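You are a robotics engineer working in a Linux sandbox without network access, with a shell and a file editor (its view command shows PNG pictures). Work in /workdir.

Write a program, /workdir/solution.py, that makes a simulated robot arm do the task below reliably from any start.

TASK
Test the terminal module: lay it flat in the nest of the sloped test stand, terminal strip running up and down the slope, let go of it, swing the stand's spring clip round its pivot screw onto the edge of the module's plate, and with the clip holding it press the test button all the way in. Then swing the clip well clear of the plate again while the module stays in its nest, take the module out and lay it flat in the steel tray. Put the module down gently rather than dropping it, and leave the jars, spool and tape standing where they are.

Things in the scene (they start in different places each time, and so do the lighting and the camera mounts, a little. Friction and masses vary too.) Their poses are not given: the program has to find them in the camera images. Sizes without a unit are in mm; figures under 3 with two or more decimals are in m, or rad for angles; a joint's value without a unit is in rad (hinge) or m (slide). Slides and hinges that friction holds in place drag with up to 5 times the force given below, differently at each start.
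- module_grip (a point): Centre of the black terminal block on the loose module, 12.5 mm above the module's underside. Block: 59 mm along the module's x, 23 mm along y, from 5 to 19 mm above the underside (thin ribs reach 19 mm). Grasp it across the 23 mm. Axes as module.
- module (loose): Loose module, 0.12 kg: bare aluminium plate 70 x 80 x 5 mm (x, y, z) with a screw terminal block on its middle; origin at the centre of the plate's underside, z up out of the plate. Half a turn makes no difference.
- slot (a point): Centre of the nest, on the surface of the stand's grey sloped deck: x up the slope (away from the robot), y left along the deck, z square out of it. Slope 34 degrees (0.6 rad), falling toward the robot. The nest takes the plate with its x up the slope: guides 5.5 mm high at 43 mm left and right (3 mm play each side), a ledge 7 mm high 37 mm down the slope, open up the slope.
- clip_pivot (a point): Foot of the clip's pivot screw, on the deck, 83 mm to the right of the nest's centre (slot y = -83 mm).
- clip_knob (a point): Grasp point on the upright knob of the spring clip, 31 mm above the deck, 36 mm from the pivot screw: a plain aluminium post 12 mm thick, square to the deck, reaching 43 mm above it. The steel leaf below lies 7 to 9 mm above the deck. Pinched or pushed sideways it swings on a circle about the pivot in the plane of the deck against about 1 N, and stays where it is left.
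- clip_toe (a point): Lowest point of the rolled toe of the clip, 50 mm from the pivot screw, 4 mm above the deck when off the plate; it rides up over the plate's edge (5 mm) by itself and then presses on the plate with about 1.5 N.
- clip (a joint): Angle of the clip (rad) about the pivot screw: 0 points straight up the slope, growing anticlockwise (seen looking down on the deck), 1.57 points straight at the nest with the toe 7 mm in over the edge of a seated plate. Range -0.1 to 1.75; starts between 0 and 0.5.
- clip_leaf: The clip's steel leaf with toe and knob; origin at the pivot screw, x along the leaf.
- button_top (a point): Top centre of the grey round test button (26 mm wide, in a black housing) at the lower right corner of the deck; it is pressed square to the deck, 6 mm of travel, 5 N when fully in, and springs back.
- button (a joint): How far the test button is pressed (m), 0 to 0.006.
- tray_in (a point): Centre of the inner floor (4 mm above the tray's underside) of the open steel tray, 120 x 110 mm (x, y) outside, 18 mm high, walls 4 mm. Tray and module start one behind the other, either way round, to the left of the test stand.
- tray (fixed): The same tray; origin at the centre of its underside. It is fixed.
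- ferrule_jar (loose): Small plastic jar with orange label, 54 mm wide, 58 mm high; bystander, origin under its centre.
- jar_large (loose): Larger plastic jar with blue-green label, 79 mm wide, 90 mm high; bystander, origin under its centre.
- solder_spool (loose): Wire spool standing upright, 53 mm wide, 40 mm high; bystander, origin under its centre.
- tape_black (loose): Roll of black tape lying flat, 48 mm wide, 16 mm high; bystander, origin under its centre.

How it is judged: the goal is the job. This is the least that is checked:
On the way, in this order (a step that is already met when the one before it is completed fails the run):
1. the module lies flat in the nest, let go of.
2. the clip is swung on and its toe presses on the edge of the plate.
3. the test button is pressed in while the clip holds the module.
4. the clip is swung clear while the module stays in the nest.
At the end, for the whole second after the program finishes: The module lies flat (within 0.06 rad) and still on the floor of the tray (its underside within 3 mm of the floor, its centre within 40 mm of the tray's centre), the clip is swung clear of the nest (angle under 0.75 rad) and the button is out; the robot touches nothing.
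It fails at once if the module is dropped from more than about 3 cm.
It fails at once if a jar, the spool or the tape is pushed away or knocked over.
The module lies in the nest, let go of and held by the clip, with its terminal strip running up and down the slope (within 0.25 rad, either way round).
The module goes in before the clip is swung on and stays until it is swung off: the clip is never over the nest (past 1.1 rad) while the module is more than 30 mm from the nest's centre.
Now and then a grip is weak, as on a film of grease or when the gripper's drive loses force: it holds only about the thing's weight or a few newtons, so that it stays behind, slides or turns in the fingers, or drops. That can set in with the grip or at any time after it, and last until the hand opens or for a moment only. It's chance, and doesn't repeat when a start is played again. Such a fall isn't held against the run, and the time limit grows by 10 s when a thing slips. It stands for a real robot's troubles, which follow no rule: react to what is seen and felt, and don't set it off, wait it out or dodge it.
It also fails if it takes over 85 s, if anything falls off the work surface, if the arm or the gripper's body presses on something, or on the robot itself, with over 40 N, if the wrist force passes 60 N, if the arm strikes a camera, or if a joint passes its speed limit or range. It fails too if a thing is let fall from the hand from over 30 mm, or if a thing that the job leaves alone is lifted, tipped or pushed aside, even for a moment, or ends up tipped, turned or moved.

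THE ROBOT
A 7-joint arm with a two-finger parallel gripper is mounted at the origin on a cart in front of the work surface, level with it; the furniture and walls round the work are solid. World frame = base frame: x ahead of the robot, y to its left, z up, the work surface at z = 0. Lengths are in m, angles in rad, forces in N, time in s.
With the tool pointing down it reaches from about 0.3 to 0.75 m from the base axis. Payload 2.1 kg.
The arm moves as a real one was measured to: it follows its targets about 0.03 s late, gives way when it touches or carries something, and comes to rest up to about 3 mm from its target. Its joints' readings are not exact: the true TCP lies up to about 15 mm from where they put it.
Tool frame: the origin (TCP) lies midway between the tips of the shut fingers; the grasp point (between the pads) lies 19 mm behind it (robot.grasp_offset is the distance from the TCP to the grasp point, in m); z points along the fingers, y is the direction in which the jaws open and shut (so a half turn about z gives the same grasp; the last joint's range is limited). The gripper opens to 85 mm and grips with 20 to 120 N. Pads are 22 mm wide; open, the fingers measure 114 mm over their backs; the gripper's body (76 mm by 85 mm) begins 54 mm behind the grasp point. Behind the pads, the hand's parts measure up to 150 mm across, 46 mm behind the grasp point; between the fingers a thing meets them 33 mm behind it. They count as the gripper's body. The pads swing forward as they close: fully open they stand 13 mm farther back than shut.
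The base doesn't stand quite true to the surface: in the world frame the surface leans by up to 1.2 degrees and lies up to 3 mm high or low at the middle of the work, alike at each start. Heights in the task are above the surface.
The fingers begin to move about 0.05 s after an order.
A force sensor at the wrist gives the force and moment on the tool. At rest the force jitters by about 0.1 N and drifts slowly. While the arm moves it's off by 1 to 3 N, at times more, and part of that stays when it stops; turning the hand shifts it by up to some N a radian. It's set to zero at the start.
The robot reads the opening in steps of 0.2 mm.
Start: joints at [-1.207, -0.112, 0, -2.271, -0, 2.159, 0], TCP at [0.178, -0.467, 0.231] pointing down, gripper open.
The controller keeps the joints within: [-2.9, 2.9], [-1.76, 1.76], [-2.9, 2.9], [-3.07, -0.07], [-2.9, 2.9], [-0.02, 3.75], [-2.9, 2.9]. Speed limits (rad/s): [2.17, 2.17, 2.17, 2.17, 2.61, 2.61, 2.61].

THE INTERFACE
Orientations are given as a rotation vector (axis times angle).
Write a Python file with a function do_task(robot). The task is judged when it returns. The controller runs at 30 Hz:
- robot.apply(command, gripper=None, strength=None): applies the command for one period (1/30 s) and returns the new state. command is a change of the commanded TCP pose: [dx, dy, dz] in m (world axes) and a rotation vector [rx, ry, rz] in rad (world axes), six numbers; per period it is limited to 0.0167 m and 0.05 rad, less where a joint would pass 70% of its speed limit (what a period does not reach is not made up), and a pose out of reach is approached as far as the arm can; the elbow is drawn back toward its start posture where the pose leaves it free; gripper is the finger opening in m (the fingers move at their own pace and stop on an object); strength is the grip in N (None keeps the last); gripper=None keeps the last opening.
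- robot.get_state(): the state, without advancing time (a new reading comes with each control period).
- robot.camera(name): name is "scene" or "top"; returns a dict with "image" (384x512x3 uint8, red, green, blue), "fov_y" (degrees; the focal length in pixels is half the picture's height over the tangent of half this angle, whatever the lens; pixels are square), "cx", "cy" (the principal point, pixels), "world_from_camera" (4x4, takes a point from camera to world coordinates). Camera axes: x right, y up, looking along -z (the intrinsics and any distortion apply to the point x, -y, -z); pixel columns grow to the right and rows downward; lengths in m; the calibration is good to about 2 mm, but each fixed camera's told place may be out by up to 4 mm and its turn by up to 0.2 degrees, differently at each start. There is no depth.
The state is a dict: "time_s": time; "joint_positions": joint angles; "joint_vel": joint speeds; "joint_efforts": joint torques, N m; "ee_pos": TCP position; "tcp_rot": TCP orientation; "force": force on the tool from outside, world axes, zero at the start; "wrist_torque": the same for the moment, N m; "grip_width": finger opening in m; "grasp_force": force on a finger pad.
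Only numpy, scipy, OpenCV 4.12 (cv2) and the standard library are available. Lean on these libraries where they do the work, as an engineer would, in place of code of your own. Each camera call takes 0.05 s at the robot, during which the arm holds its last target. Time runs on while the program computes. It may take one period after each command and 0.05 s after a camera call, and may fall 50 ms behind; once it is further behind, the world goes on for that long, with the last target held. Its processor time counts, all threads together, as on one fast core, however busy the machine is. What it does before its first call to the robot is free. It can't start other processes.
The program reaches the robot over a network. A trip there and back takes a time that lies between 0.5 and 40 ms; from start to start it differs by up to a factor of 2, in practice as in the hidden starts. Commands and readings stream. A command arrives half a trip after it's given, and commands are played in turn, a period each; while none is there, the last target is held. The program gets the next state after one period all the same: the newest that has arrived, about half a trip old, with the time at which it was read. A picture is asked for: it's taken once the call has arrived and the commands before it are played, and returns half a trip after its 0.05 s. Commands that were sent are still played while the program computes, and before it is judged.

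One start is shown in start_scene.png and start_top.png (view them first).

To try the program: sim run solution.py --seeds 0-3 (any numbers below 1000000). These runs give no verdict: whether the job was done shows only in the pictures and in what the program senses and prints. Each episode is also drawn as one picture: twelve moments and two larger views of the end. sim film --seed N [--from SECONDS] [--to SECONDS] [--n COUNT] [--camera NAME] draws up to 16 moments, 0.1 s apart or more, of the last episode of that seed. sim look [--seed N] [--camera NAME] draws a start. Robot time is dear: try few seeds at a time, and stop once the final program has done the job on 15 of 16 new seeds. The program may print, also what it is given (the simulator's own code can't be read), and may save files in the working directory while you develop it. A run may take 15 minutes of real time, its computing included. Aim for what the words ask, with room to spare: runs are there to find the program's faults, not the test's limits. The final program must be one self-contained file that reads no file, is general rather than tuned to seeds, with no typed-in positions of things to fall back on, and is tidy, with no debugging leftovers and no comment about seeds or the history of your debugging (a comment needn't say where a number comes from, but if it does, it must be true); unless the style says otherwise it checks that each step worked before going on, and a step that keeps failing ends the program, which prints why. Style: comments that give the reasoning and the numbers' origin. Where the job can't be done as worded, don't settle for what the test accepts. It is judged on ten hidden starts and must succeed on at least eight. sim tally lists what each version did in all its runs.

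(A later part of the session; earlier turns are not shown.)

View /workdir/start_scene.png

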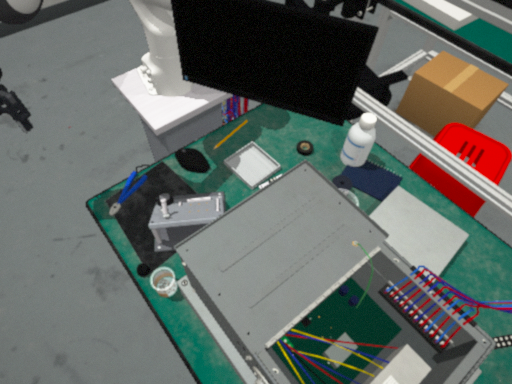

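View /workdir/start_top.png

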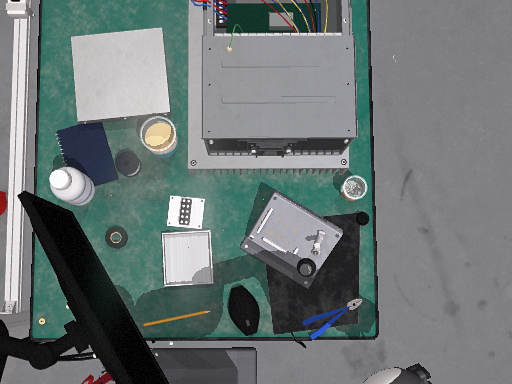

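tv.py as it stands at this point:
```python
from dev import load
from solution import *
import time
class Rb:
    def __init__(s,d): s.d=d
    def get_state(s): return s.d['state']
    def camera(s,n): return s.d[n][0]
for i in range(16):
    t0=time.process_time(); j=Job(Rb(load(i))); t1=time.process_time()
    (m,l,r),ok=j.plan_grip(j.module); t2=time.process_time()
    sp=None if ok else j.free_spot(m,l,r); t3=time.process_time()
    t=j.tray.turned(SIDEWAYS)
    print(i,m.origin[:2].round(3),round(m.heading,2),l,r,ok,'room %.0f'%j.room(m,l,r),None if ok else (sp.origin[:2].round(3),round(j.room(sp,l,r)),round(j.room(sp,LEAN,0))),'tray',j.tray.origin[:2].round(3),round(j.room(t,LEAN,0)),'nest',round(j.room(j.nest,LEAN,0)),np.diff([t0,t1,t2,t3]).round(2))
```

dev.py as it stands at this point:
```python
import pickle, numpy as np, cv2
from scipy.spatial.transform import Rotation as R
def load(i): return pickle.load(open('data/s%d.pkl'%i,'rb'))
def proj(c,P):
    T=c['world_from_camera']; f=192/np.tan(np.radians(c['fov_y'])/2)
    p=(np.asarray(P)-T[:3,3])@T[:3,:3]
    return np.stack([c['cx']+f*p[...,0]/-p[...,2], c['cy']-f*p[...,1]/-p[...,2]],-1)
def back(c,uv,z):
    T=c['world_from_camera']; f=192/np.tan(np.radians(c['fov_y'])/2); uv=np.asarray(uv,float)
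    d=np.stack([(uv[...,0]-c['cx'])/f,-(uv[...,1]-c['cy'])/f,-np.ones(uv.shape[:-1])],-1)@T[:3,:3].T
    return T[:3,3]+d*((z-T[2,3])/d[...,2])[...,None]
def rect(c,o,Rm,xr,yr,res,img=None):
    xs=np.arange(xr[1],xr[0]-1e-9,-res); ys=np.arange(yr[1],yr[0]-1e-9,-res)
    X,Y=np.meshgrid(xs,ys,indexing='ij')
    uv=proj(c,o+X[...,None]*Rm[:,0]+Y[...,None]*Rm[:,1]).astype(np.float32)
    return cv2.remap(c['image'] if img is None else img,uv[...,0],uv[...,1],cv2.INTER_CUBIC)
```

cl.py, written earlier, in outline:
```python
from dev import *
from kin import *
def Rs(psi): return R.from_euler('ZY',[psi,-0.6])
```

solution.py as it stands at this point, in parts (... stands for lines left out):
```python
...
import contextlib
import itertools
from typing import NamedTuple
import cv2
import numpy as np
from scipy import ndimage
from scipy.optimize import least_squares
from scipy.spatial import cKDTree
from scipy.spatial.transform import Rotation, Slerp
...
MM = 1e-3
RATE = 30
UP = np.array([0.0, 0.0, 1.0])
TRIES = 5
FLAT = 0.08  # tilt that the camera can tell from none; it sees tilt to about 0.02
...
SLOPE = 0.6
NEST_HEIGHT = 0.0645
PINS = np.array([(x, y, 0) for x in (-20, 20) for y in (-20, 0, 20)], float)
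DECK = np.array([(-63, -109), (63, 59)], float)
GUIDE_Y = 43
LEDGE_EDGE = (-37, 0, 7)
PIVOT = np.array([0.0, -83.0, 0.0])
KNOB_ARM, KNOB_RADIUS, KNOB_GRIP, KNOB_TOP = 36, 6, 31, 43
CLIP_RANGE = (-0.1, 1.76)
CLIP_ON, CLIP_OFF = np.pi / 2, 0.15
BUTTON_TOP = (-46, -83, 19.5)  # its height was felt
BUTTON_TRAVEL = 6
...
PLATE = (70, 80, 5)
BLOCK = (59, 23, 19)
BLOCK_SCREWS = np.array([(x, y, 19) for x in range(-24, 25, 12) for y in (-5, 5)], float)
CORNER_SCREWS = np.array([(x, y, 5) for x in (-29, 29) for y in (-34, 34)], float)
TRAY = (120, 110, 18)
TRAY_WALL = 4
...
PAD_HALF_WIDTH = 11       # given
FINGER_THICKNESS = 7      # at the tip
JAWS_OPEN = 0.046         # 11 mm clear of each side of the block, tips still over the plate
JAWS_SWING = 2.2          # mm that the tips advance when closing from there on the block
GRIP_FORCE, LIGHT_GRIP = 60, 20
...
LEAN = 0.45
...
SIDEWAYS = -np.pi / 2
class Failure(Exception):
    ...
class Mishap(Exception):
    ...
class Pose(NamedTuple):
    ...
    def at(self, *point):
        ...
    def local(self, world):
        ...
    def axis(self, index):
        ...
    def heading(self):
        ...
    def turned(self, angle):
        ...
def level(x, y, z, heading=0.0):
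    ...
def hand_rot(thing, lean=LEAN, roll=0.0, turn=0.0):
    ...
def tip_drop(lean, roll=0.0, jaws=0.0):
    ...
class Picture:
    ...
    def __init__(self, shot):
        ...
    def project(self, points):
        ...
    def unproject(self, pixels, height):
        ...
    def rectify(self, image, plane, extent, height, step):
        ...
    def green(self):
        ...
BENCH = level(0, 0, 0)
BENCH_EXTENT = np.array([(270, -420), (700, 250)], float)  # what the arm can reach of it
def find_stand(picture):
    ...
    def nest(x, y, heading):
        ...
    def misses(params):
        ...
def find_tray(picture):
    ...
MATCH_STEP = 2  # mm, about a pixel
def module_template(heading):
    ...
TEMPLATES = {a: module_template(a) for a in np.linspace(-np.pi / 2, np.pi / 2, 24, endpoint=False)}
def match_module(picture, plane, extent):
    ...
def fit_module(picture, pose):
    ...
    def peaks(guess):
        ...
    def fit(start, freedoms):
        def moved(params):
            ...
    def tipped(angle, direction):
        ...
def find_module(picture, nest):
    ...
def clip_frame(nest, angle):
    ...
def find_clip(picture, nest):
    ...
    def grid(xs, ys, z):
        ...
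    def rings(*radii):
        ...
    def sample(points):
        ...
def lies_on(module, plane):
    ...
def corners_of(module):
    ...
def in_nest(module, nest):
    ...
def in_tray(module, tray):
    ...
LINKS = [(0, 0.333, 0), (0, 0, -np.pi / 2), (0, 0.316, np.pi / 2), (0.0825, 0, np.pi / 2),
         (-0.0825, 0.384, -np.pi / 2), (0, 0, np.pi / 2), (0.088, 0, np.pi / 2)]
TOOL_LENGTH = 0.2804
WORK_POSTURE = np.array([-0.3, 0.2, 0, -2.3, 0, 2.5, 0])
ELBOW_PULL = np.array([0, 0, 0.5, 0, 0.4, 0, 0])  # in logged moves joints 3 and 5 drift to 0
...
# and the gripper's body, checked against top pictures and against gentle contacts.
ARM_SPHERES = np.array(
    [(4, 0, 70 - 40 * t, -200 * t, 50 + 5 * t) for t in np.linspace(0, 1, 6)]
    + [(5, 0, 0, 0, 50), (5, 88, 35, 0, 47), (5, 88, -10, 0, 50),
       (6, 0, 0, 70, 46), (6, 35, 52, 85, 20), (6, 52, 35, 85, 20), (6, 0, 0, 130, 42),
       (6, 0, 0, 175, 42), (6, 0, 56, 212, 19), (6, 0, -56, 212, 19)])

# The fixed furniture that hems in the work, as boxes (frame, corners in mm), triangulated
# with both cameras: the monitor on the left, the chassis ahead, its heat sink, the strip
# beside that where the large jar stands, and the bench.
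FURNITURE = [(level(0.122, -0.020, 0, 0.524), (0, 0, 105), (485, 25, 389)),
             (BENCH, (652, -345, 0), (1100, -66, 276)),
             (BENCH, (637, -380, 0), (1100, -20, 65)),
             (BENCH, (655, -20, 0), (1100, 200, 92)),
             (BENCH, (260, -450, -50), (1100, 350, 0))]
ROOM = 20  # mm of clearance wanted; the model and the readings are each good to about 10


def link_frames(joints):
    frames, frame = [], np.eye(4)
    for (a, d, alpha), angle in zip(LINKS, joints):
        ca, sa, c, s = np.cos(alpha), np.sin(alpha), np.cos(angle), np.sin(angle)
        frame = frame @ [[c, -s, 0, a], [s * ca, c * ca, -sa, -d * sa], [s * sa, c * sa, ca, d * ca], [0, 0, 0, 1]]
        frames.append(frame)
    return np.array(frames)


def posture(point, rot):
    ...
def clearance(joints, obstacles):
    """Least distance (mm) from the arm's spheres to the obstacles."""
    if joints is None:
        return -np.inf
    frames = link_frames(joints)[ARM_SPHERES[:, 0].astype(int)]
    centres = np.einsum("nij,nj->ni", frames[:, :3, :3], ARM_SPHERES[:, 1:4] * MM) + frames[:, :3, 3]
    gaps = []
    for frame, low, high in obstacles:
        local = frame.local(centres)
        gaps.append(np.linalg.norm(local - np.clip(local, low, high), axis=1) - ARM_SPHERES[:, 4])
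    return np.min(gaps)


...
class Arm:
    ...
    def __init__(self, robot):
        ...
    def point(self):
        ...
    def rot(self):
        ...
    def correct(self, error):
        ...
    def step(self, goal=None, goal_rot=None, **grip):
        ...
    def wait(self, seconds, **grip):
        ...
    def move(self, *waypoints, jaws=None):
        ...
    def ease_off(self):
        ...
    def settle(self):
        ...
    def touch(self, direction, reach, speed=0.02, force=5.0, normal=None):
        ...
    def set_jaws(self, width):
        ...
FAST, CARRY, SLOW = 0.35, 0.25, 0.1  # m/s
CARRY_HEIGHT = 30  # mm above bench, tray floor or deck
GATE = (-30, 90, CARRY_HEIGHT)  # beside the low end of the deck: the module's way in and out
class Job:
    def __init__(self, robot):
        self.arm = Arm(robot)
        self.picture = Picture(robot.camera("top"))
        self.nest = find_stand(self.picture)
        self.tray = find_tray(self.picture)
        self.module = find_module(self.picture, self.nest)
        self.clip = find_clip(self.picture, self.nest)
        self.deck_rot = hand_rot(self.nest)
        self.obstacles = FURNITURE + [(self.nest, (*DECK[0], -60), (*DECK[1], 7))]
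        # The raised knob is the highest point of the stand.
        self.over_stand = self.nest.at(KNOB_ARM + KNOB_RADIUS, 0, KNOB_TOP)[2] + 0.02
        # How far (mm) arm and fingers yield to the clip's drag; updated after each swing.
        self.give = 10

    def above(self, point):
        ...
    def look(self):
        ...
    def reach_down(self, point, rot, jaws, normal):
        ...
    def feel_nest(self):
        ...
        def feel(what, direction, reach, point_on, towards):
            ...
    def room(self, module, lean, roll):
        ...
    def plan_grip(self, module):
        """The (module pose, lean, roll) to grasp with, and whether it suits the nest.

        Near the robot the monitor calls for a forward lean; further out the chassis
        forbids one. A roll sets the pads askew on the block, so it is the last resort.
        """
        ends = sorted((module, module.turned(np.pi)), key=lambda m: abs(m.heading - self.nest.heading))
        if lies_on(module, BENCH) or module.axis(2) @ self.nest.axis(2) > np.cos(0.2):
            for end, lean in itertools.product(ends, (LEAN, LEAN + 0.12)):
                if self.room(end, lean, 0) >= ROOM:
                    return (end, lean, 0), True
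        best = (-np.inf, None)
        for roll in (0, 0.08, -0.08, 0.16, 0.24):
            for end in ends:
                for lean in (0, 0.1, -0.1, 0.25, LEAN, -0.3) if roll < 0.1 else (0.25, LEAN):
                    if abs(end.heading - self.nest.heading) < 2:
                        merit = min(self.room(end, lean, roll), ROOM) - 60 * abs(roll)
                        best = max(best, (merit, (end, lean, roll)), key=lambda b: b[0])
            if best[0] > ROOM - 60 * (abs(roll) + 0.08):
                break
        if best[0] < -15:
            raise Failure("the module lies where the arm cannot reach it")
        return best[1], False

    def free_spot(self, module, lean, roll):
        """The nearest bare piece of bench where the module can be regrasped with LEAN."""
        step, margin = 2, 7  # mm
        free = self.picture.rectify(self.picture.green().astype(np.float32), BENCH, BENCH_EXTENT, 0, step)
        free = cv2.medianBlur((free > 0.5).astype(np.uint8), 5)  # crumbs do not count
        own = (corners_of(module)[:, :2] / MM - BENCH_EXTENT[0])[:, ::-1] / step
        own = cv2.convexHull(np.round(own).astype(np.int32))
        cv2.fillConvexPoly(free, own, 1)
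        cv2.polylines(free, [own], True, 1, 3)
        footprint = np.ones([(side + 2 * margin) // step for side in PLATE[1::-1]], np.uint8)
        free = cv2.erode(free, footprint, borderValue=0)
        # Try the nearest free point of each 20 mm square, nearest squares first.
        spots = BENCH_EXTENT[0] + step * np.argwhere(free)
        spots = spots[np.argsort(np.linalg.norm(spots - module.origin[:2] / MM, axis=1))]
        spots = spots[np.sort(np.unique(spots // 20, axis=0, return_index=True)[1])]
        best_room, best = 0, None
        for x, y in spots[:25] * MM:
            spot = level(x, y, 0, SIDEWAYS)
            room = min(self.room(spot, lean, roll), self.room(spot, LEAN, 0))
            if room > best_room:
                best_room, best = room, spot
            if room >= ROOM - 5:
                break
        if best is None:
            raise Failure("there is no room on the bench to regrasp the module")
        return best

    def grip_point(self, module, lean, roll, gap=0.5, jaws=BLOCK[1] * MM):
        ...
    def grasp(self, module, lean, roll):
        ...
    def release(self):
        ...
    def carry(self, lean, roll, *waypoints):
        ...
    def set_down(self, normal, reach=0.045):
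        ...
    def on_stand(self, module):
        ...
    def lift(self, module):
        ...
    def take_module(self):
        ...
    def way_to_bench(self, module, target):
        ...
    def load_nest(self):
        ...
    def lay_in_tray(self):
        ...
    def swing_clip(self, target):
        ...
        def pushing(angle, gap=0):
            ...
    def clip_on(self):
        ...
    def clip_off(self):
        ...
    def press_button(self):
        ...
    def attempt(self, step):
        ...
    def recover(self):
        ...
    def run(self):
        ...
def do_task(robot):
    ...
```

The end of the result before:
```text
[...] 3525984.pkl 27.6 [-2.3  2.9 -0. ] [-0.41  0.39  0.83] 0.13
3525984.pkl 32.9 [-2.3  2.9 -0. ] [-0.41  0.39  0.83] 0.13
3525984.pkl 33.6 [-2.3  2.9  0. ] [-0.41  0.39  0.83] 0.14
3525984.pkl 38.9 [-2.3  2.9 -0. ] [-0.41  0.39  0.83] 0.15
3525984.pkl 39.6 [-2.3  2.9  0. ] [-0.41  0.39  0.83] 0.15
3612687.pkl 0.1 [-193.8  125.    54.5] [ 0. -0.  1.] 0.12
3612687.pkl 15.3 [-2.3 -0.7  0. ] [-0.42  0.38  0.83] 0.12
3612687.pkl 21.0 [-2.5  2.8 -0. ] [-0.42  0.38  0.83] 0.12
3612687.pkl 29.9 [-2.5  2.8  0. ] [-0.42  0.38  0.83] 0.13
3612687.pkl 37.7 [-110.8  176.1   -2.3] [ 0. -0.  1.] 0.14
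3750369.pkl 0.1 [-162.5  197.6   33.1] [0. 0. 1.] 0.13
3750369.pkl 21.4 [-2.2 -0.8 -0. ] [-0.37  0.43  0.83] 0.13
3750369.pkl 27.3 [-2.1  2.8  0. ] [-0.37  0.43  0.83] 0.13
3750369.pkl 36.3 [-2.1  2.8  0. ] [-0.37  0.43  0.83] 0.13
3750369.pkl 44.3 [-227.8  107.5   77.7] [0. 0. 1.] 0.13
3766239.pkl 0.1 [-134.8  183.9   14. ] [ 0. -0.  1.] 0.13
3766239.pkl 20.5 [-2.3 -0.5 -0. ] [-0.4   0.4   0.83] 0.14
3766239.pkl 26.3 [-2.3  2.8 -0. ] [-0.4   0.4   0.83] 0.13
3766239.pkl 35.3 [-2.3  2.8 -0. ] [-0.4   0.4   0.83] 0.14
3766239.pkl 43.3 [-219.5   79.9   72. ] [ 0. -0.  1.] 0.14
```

```bash
cd /workdir; cat > ed.py <<'E'
s=open('solution.py').read()
def rep(a,b,n=1):
    global s
    assert s.count(a)==n,(a,s.count(a)); s=s.replace(a,b)
def between(a,b,new):
    global s
    i=s.index(a); j=s.index(b,i); s=s[:i]+new+s[j:]
def save(): open('solution.py','w').write(s)
E
python3 - <<'E'
exec(open('ed.py').read())
between("# The fixed furniture","def link_frames",'''# The fixed furniture that hems in the work, as keep-out boxes measured with the two
# cameras: frame, opposite corners and the margin wanted, in mm. The margin is widest
# for the monitor, since the forearm's place also depends on where the elbow drifts.
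FURNITURE = [(level(0.122, -0.020, 0, 0.524), (0, 0, 105), (485, 25, 389), 20),  # monitor
             (BENCH, (652, -345, 0), (1100, -66, 276), 15),   # chassis
             (BENCH, (637, -380, 0), (1100, -20, 65), 10),    # its heat sink
             (BENCH, (655, -20, 0), (1100, 200, 92), 20),     # back of the bench, with the large jar
             (BENCH, (260, -450, -50), (1100, 350, 0), 10)]   # bench top


''')
rep('"""Least distance (mm) from the arm\'s spheres to the obstacles."""','"""Least distance (mm) from the arm to the obstacles, beyond their margins."""')
rep("for frame, low, high in obstacles","for frame, low, high, margin in obstacles")
rep("axis=1) - ARM_SPHERES[:, 4])","axis=1) - ARM_SPHERES[:, 4] - margin)")
rep("(*DECK[1], 7))]","(*DECK[1], 7), 10)]")
rep("self.room(end, lean, 0) >= ROOM","self.room(end, lean, 0) >= 0")
rep("min(self.room(end, lean, roll), ROOM) -","min(self.room(end, lean, roll), 0) -")
rep("best[0] > ROOM - 60 * (abs(roll) + 0.08)","best[0] > -60 * (abs(roll) + 0.08)")
rep("if best[0] < -15:","if best[0] < -25:")
rep("best_room, best = 0, None","best_room, best = -10, None")
rep("room >= ROOM - 5","room >= 0")
rep("each 20 mm square","each 10 mm square");rep("spots // 20","spots // 10");rep("spots[:25]","spots[:40]")
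save()
E
python3 tv.py
cat > mock.py <<'E'
# kinematic mock: checks paths (clearance, joint speed/range, carried module) for extreme layouts
import solution as S, numpy as np, cv2, itertools, sys
from solution import *
from dev import load
from cl import occl
shot=load(0)['top'][0]
Q0=np.array([-1.207,-0.112,0,-2.271,0,2.159,0]);LIM=np.array([2.17]*4+[2.61]*3)
def fk(q):
    F=link_frames(q);a,o=F[:,:3,2],F[:,:3,3];p=o[-1]+TOOL_LENGTH*a[-1]
    return p,Rotation.from_matrix(F[-1,:3,:3]),np.hstack([np.cross(a,p-o),a]).T
class Rb:
    def __init__(s): s.q=Q0.copy();s.p,s.R,_=fk(s.q);s.log=[];s.w=0.085;s.job=None
    def get_state(s):
        p,R,_=fk(s.q);return dict(ee_pos=p,tcp_rot=R.as_rotvec(),force=np.zeros(3),grip_width=s.w,grasp_force=60)
    def camera(s,n):
        if s.job: s.occ.append(occl(s.q,s.job.nest.at([[35,40,0],[-35,-40,0],[50,-90,9],[0,-83,0],[-6,-47,43],[36,-90,43]])))
        return shot
    occ=[]
    def apply(s,c,gripper=None,strength=None):
        s.p=s.p+c[:3];s.R=Rotation.from_rotvec(c[3:])*s.R;q0=s.q.copy()
        if gripper is not None: s.w=max(gripper,0.021)
        for i in range(2):
            p,R,J=fk(s.q);pull=-np.array([0,0,.62,0,.48,0,0])*s.q/30*(i==0)
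            s.q=s.q+pull+np.linalg.lstsq(J,np.r_[s.p-p,(s.R*R.inv()).as_rotvec()]-J@pull)[0]
        s.log.append((s.q.copy(),(np.abs(s.q-q0)*30/LIM).max(),s.job.arm.holding,s.p.copy(),s.R,np.linalg.norm(c[3:]),np.linalg.norm(c[:3])))
        return s.get_state()
def run(nest,tray,mod):
    rb=Rb();rb.occ=[];phase=[0]
    S.find_stand=lambda p:nest;S.find_tray=lambda p:tray
    seq=iter([(mod,.3),(Pose(nest.at(-2,0,0),nest.rot),.3),(Pose(nest.at(-2,0,0),nest.rot),1.57),(Pose(nest.at(-2,0,0),nest.rot),.15),(tray,.15)]);cur=[0]
    def fm(p,n): cur[0]=next(seq);return cur[0][0]
    S.find_module=fm;S.find_clip=lambda p,n:cur[0][1]
    def green(p):
        m=np.ones((384,512),np.uint8)
        for P in (tray.at([[60,55,14],[-60,55,14],[-60,-55,14],[60,-55,14]]),nest.at([[70,62,0],[-95,64,0],[-95,-113,0],[70,-110,0]]),BENCH.at([[637,-20,0],[900,-20,0],[900,-400,0],[637,-400,0]]),BENCH.at([[330,300,0],[200,300,0],[200,-400,0],[330,-400,0]])):
            cv2.fillConvexPoly(m,p.project(P).round().astype(np.int32),0)
        return m>0
    Picture.green=green
    dist=iter([20,28,32]);
    def touch(a,d,reach,speed=.02,force=5,normal=None):
        L=next(dist,None) or {(.05,5):11,(.045,4):19,(.02,12):0,(.018,4):9,(.025,12):12}[reach,force]
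        a.wait(.2)
        for i in range(int(L*MM/speed*30)): a.step(a.goal+d*speed/30)
        return a.point
    Arm.touch=touch;Arm.correct=lambda a,e:None
    leans=[];tm=Job.take_module
    j=Job(rb);rb.job=j;plans=[];pg=j.plan_grip
    def pgg(m): r=pg(m);plans.append(r);return r
    j.plan_grip=pgg;j.attempt=lambda st:st();j.run()
    L=rb.log;Q=np.array([l[0] for l in L])
    cl=[min(clearance(q,[o[:3]+(0,)]) for q in Q[::3]) for o in j.obstacles]
    # carried module against stand and tray walls, ignoring the first and last 12 mm
    worst=99;segs=[list(g) for h,g in itertools.groupby(L,key=lambda l:l[2]) if h]
    grips=[plans[0][0][1:]]+([] if plans[0][1] else [(LEAN,0)])+[plans[1][0][1:]]
    edge=np.array([(x,y,0) for x in np.linspace(-35,35,5) for y in np.linspace(-40,40,5)])
    for seg,(lean,roll) in zip(segs,grips):
        for l in seg:
            if min(np.linalg.norm(l[3]-seg[0][3]),np.linalg.norm(l[3]-seg[-1][3]))<0.024: continue
            R=l[4]*hand_rot(BENCH,lean,roll).inv();m=Pose(l[3]-R.apply(j.grip_point(BENCH,lean,roll)),R);P=m.at(edge)
            for fr,lo,hi in ((nest,(-63,-109,-60),(63,62,7)),(tray,(-60,-55,-4),(60,55,14)),(nest,(25,-90,0),(50,-58,43))):
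                x=fr.local(P);worst=min(worst,np.linalg.norm(x-np.clip(x,lo,hi),axis=1).min())
    return 'grip %s t %.0f clear %s mod %.0f speed %.2f q1min %.2f q6max %.2f q7 %.1f rot %.3f occ %.3f'%(grips[0]+(plans[0][1],),len(L)/30,np.round(cl).astype(int),worst,max(l[1] for l in L),Q[60:,0].min(),Q[:,5].max(),np.abs(Q[:,6]).max(),max(l[5] for l in L),min(rb.occ))
rng=np.random.default_rng(int(sys.argv[1]));ch=rng.choice
for i in range(12):
    n=(ch([.47,.53]),ch([-.185,-.24]),ch([-.55,-.87]));far=i%2
    t=(ch([.42,.445]) if far else ch([.545,.562]),ch([-.04,.02]),ch([-.12,.12]))
    m=(ch([.552,.567]) if far else ch([.415,.446]),ch([-.042,.02]),ch([-.35,0,.35]))
    try: r=run(Pose(np.array([n[0],n[1],NEST_HEIGHT]),Rotation.from_euler('ZY',[n[2],-.6])),level(t[0],t[1],.004,t[2]),level(m[0],m[1],0,m[2]))
    except (Failure,Mishap) as e: r='FAIL %s'%e
    print(np.array(n),np.array(t),np.array(m),r,flush=True)
E
for i in 1 2 3 4; do OMP_NUM_THREADS=1 python3 mock.py $i > m$i.txt 2>&1 & done; wait; cat m[1-4].txt
```

```text
0 [0.559 0.011] 0.16 0 0 False room 8 (array([0.558, 0.02 ]), 1, -3) tray [0.443 0.01 ] 47 nest 36 [0.26 0.15 1.17]
1 [ 0.553 -0.039] -0.06 0 0 False room 14 (array([ 0.548, -0.038]), 7, 5) tray [ 0.426 -0.014] 46 nest 36 [0.27 0.19 0.11]
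2 [ 0.554 -0.004] -0.31 0 0 False room 16 (array([ 0.548, -0.01 ]), 8, 5) tray [0.438 0.   ] 47 nest 36 [0.25 0.11 0.14]
3 [ 0.56  -0.042] -0.24 0 0 False room 15 (array([ 0.548, -0.042]), 7, 5) tray [ 0.422 -0.023] 47 nest 36 [0.23 0.18 0.35]
4 [ 0.558 -0.012] -0.24 0 0 False room 17 (array([ 0.548, -0.012]), 8, 5) tray [ 0.432 -0.022] 47 nest 36 [0.28 0.17 0.22]
5 [ 0.421 -0.022] -0.32 0.45 0 True room 41 None tray [0.546 0.015] 10 nest 36 [0.24 0.02 0.  ]
6 [ 0.445 -0.009] -0.12 0.45 0 True room 22 None tray [ 0.559 -0.039] -7 nest 36 [0.26 0.02 0.  ]
7 [ 0.563 -0.016] 0.23 0 0 False room 6 (array([ 0.548, -0.016]), 7, 5) tray [0.429 0.008] 47 nest 36 [0.27 0.18 0.37]
8 [ 0.441 -0.022] -0.09 0.45 0 True room 20 None tray [ 0.546 -0.017] 9 nest 36 [0.25 0.02 0.  ]
9 [0.444 0.011] 0.29 0.45 0.08 False room 3 (array([0.442, 0.012]), 38, 43) tray [ 0.552 -0.018] 6 nest 36 [0.29 0.36 0.06]
10 [0.554 0.014] 0.24 0 0 False room 4 (array([0.548, 0.014]), 1, 5) tray [ 0.434 -0.034] 47 nest 36 [0.28 0.2  0.1 ]
11 [0.418 0.009] -0.26 0.45 0 True room 25 None tray [ 0.559 -0.008] -5 nest 36 [0.19 0.01 0.  ]
12 [0.563 0.009] -0.27 0 0 False room 11 (array([0.548, 0.008]), 6, 5) tray [ 0.429 -0.028] 39 nest 36 [0.25 0.16 0.44]
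13 [0.565 0.014] -0.35 0 0 False room 8 (array([0.548, 0.014]), 1, 5) tray [0.424 0.012] 47 nest 36 [0.24 0.18 0.8 ]
14 [ 0.434 -0.008] 0.16 0.45 0 True room 9 None tray [ 0.553 -0.006] 4 nest 36 [0.25 0.02 0.  ]
15 [ 0.433 -0.034] -0.11 0.45 0 True room 24 None tray [0.553 0.017] 1 nest 36 [0.24 0.02 0.  ]
[ 0.47 -0.24 -0.87] [ 0.562 -0.04  -0.12 ] [ 0.446  0.02  -0.35 ] grip (0.45, 0, True) t 38 clear [56 26 14 51 51 36] mod 12 speed 0.60 q1min -0.85 q6max 2.91 q7 1.1 rot 0.037 occ 0.038
[ 0.47 -0.24 -0.55] [ 0.42  0.02 -0.12] [0.552 0.02  0.   ] grip (0.1, 0, False) t 44 clear [31 34 14 28 50 36] mod 12 speed 0.63 q1min -0.83 q6max 2.89 q7 1.6 rot 0.037 occ 0.054
[ 0.47  -0.185 -0.87 ] [0.562 0.02  0.12 ] [ 0.446 -0.042  0.   ] grip (0.45, 0, True) t 38 clear [44 32 15 23 51 15] mod 10 speed 0.61 q1min -0.74 q6max 2.92 q7 1.0 rot 0.037 occ 0.034
[ 0.53  -0.185 -0.55 ] [ 0.42 -0.04  0.12] [ 0.552 -0.042  0.   ] grip (0, 0, False) t 43 clear [52 25 10 32 50 11] mod 7 speed 0.67 q1min -0.69 q6max 2.87 q7 1.4 rot 0.037 occ 0.042
[ 0.53  -0.185 -0.87 ] [ 0.545 -0.04   0.12 ] [ 0.415 -0.042  0.   ] grip (0.45, 0, True) t 38 clear [59 32 24 51 51 31] mod 12 speed 0.65 q1min -0.72 q6max 2.86 q7 1.0 rot 0.037 occ 0.028
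[ 0.47  -0.185 -0.87 ] [ 0.445  0.02  -0.12 ] [ 0.567 -0.042  0.   ] grip (-0.1, 0, False) t 44 clear [43 29 14 39 50  9] mod 0 speed 0.61 q1min -0.70 q6max 2.92 q7 1.5 rot 0.037 occ 0.034
[ 0.53  -0.185 -0.87 ] [ 0.545 -0.04   0.12 ] [ 0.415  0.02  -0.35 ] grip (0.45, 0, True) t 38 clear [42 32 24 51 51 31] mod 12 speed 0.65 q1min -0.72 q6max 2.86 q7 1.0 rot 0.037 occ 0.028
[ 0.47  -0.185 -0.87 ] [ 0.42  0.02 -0.12] [0.567 0.02  0.35 ] grip (0, 0, False) t 44 clear [15 39 14 32 50 36] mod 12 speed 0.61 q1min -0.70 q6max 2.92 q7 1.5 rot 0.037 occ 0.034
[ 0.47  -0.185 -0.87 ] [ 0.562  0.02  -0.12 ] [ 0.415 -0.042  0.   ] grip (0.45, 0, True) t 38 clear [44 50 15 29 51 27] mod 12 speed 0.61 q1min -0.75 q6max 2.92 q7 1.2 rot 0.037 occ 0.034
[ 0.53 -0.24 -0.87] [0.42 0.02 0.12] [ 0.552 -0.042  0.35 ] grip (0, 0, False) t 44 clear [51 20 10 32 50 36] mod 12 speed 0.61 q1min -0.74 q6max 2.84 q7 1.4 rot 0.037 occ 0.033
[ 0.53 -0.24 -0.87] [0.562 0.02  0.12 ] [ 0.415 -0.042  0.   ] grip (0.45, 0, True) t 38 clear [60 23 15 23 51 36] mod 12 speed 0.61 q1min -0.77 q6max 2.84 q7 1.1 rot 0.037 occ 0.033
[ 0.53  -0.185 -0.87 ] [0.445 0.02  0.12 ] [0.552 0.02  0.35 ] grip (0.1, 0, False) t 44 clear [15 36 26 22 50 36] mod 9 speed 0.65 q1min -0.65 q6max 2.86 q7 1.4 rot 0.037 occ 0.028
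[ 0.53  -0.185 -0.55 ] [ 0.545 -0.04   0.12 ] [ 0.415 -0.042  0.   ] grip (0.45, 0, True) t 38 clear [57 38 24 52 51 24] mod 12 speed 0.67 q1min -0.74 q6max 2.87 q7 1.4 rot 0.037 occ 0.042
[ 0.53 -0.24 -0.87] [ 0.445 -0.04   0.12 ] [ 0.552  0.02  -0.35 ] grip (0.1, 0, False) t 43 clear [33 22 12 26 50 36] mod 9 speed 0.61 q1min -0.74 q6max 2.84 q7 1.4 rot 0.037 occ 0.033
[ 0.47 -0.24 -0.55] [ 0.562 -0.04  -0.12 ] [ 0.446 -0.042  0.35 ] grip (0.45, 0, True) t 38 clear [45 26 14 51 51 36] mod 10 speed 0.63 q1min -0.86 q6max 2.89 q7 1.6 rot 0.037 occ 0.054
[ 0.53 -0.24 -0.55] [0.42 0.02 0.12] [0.567 0.02  0.35 ] grip (0, 0, False) t 44 clear [16 39 14 32 50 36] mod 13 speed 0.60 q1min -0.78 q6max 2.84 q7 1.5 rot 0.037 occ 0.048
[ 0.47  -0.185 -0.55 ] [ 0.545 -0.04  -0.12 ] [0.446 0.02  0.35 ] grip (0.25, 0.16, False) t 44 clear [22 43 30 64 48 29] mod 6 speed 0.64 q1min -0.77 q6max 2.93 q7 1.5 rot 0.037 occ 0.049
[ 0.53 -0.24 -0.87] [ 0.445 -0.04   0.12 ] [ 0.567 -0.042  0.   ] grip (-0.1, 0, False) t 43 clear [32 17  4 23 50 36] mod 12 speed 0.61 q1min -0.74 q6max 2.84 q7 1.6 rot 0.037 occ 0.033
[ 0.53 -0.24 -0.87] [ 0.545 -0.04  -0.12 ] [ 0.446 -0.042  0.   ] grip (0.45, 0, True) t 38 clear [73 28 30 64 51 36] mod 9 speed 0.61 q1min -0.80 q6max 2.84 q7 1.1 rot 0.037 occ 0.033
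[ 0.53 -0.24 -0.87] [0.42 0.02 0.12] [ 0.567 -0.042  0.   ] grip (-0.1, 0, False) t 44 clear [32 24 14 34 50 36] mod 12 speed 0.61 q1min -0.74 q6max 2.84 q7 1.6 rot 0.037 occ 0.033
[ 0.53 -0.24 -0.87] [ 0.562 -0.04   0.12 ] [ 0.415 -0.042  0.   ] grip (0.45, 0, True) t 38 clear [60 19  8 39 51 36] mod 12 speed 0.61 q1min -0.80 q6max 2.84 q7 1.1 rot 0.037 occ 0.033
[ 0.53  -0.185 -0.87 ] [ 0.42  0.02 -0.12] [ 0.552 -0.042  0.35 ] grip (0, 0, False) t 44 clear [48 20 10 32 50 20] mod 9 speed 0.65 q1min -0.65 q6max 2.86 q7 1.4 rot 0.037 occ 0.028
[ 0.53  -0.185 -0.87 ] [ 0.562 -0.04  -0.12 ] [ 0.415 -0.042  0.   ] grip (0.45, 0, True) t 38 clear [59 21 14 49 51 31] mod 12 speed 0.65 q1min -0.74 q6max 2.86 q7 1.1 rot 0.037 occ 0.028
[ 0.47 -0.24 -0.87] [ 0.445 -0.04  -0.12 ] [ 0.567 -0.042  0.35 ] grip (-0.1, 0, False) t 44 clear [57 19  4 38 50 36] mod 12 speed 0.60 q1min -0.79 q6max 2.91 q7 1.5 rot 0.037 occ 0.038
[ 0.53  -0.185 -0.55 ] [ 0.545 -0.04   0.12 ] [ 0.446  0.02  -0.35 ] grip (0.45, 0, True) t 37 clear [54 38 24 52 51 24] mod 9 speed 0.67 q1min -0.74 q6max 2.87 q7 1.4 rot 0.037 occ 0.042
[ 0.47  -0.185 -0.55 ] [ 0.445 -0.04  -0.12 ] [0.552 0.02  0.35 ] grip (0.1, 0, False) t 44 clear [12 38 31 20 50 36] mod 11 speed 0.61 q1min -0.73 q6max 2.93 q7 1.5 rot 0.037 occ 0.049
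[ 0.47  -0.185 -0.55 ] [0.545 0.02  0.12 ] [ 0.415 -0.042  0.   ] grip (0.45, 0, True) t 38 clear [33 51 29 40 51 18] mod 12 speed 0.61 q1min -0.73 q6max 2.93 q7 1.5 rot 0.037 occ 0.049
[ 0.53  -0.185 -0.87 ] [0.445 0.02  0.12 ] [ 0.552 -0.042  0.   ] grip (0, 0, False) t 44 clear [ 8 28 14 20 50 13] mod 10 speed 0.65 q1min -0.65 q6max 2.86 q7 1.6 rot 0.037 occ 0.028
[ 0.53 -0.24 -0.87] [ 0.545  0.02  -0.12 ] [0.415 0.02  0.35 ] grip (0.45, 0.16, False) t 44 clear [19 28 31 45 46 36] mod 12 speed 0.63 q1min -0.77 q6max 2.84 q7 1.1 rot 0.037 occ 0.033
[ 0.47  -0.185 -0.55 ] [0.42 0.02 0.12] [ 0.567 -0.042  0.   ] grip (-0.1, 0, False) t 44 clear [30 29 14 34 50 26] mod 4 speed 0.61 q1min -0.73 q6max 2.93 q7 1.6 rot 0.037 occ 0.049
[ 0.47 -0.24 -0.55] [ 0.545 -0.04   0.12 ] [ 0.446 -0.042 -0.35 ] grip (0.45, 0, True) t 37 clear [69 36 24 52 51 36] mod 9 speed 0.63 q1min -0.85 q6max 2.89 q7 1.6 rot 0.037 occ 0.054
[ 0.47 -0.24 -0.87] [0.445 0.02  0.12 ] [0.552 0.02  0.   ] grip (0.1, 0, False) t 43 clear [17 35 26 22 50 36] mod 10 speed 0.60 q1min -0.79 q6max 2.91 q7 1.5 rot 0.037 occ 0.038
[ 0.47  -0.185 -0.55 ] [ 0.562 -0.04   0.12 ] [ 0.446 -0.042  0.   ] grip (0.1, 0, False) t 43 clear [30 21  8 39 50 16] mod 5 speed 0.64 q1min -0.78 q6max 2.93 q7 1.5 rot 0.037 occ 0.049
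[ 0.53 -0.24 -0.87] [ 0.42  0.02 -0.12] [0.567 0.02  0.   ] grip (0, 0, False) t 44 clear [18 24 14 32 50 36] mod 12 speed 0.61 q1min -0.74 q6max 2.84 q7 1.5 rot 0.037 occ 0.033
[ 0.53 -0.24 -0.55] [ 0.562 -0.04  -0.12 ] [0.446 0.02  0.   ] grip (0.45, 0, True) t 38 clear [32 26 14 51 51 36] mod 12 speed 0.60 q1min -0.83 q6max 2.84 q7 1.5 rot 0.037 occ 0.048
[ 0.47 -0.24 -0.55] [ 0.42 -0.04 -0.12] [ 0.567  0.02  -0.35 ] grip (0, 0, False) t 44 clear [20 40 14 31 50 36] mod 12 speed 0.63 q1min -0.83 q6max 2.89 q7 1.6 rot 0.037 occ 0.054
[ 0.53 -0.24 -0.87] [0.562 0.02  0.12 ] [ 0.446 -0.042  0.   ] grip (0.45, 0, True) t 38 clear [73 23 15 23 51 36] mod 12 speed 0.61 q1min -0.77 q6max 2.84 q7 1.1 rot 0.037 occ 0.033
[ 0.53  -0.185 -0.55 ] [0.445 0.02  0.12 ] [0.552 0.02  0.35 ] grip (0.1, 0, False) t 44 clear [15 37 26 22 50 36] mod 9 speed 0.67 q1min -0.69 q6max 2.87 q7 1.4 rot 0.037 occ 0.042
[ 0.47 -0.24 -0.55] [ 0.562 -0.04  -0.12 ] [ 0.446 -0.042 -0.35 ] grip (0.45, 0, True) t 38 clear [69 26 14 51 51 36] mod 12 speed 0.63 q1min -0.86 q6max 2.89 q7 1.6 rot 0.037 occ 0.054
[ 0.53 -0.24 -0.87] [ 0.445 -0.04   0.12 ] [0.567 0.02  0.35 ] grip (0, 0, False) t 44 clear [11 21  9 22 50 36] mod 12 speed 0.61 q1min -0.74 q6max 2.84 q7 1.5 rot 0.037 occ 0.033
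[ 0.53  -0.185 -0.55 ] [ 0.562 -0.04   0.12 ] [ 0.415  0.02  -0.35 ] grip (0.45, 0, True) t 37 clear [42 21  8 39 51 23] mod 8 speed 0.67 q1min -0.75 q6max 2.87 q7 1.4 rot 0.037 occ 0.042
[ 0.53  -0.185 -0.55 ] [ 0.445 -0.04  -0.12 ] [0.552 0.02  0.   ] grip (0.1, 0, False) t 44 clear [26 33 14 20 50 36] mod 10 speed 0.67 q1min -0.69 q6max 2.87 q7 1.4 rot 0.037 occ 0.042
[ 0.47 -0.24 -0.87] [ 0.545 -0.04  -0.12 ] [0.415 0.02  0.   ] grip (0.5700000000000001, 0, True) t 38 clear [33 43 30 64 48 36] mod 12 speed 0.60 q1min -0.84 q6max 2.91 q7 1.1 rot 0.037 occ 0.038
[ 0.53 -0.24 -0.87] [ 0.445  0.02  -0.12 ] [0.552 0.02  0.35 ] grip (0.1, 0, False) t 44 clear [26 20 13 18 50 36] mod 8 speed 0.61 q1min -0.74 q6max 2.84 q7 1.4 rot 0.037 occ 0.033
[ 0.47  -0.185 -0.55 ] [ 0.562 -0.04  -0.12 ] [ 0.415 -0.042  0.35 ] grip (0.45, 0, True) t 38 clear [31 26 14 51 51 19] mod 6 speed 0.65 q1min -0.79 q6max 2.93 q7 1.5 rot 0.037 occ 0.049
[ 0.53  -0.185 -0.87 ] [ 0.445 -0.04   0.12 ] [ 0.552 -0.042  0.   ] grip (0, 0, False) t 43 clear [12 28 12 26 50 13] mod 10 speed 0.65 q1min -0.67 q6max 2.86 q7 1.6 rot 0.037 occ 0.028
[ 0.53  -0.185 -0.87 ] [0.545 0.02  0.12 ] [ 0.415  0.02  -0.35 ] grip (0.45, 0, True) t 38 clear [42 37 29 40 51 36] mod 12 speed 0.65 q1min -0.70 q6max 2.86 q7 1.0 rot 0.037 occ 0.028
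[ 0.47 -0.24 -0.87] [ 0.42 -0.04 -0.12] [ 0.567 -0.042  0.   ] grip (-0.1, 0, False) t 44 clear [32 29 14 34 50 36] mod 12 speed 0.60 q1min -0.79 q6max 2.91 q7 1.6 rot 0.037 occ 0.038
```

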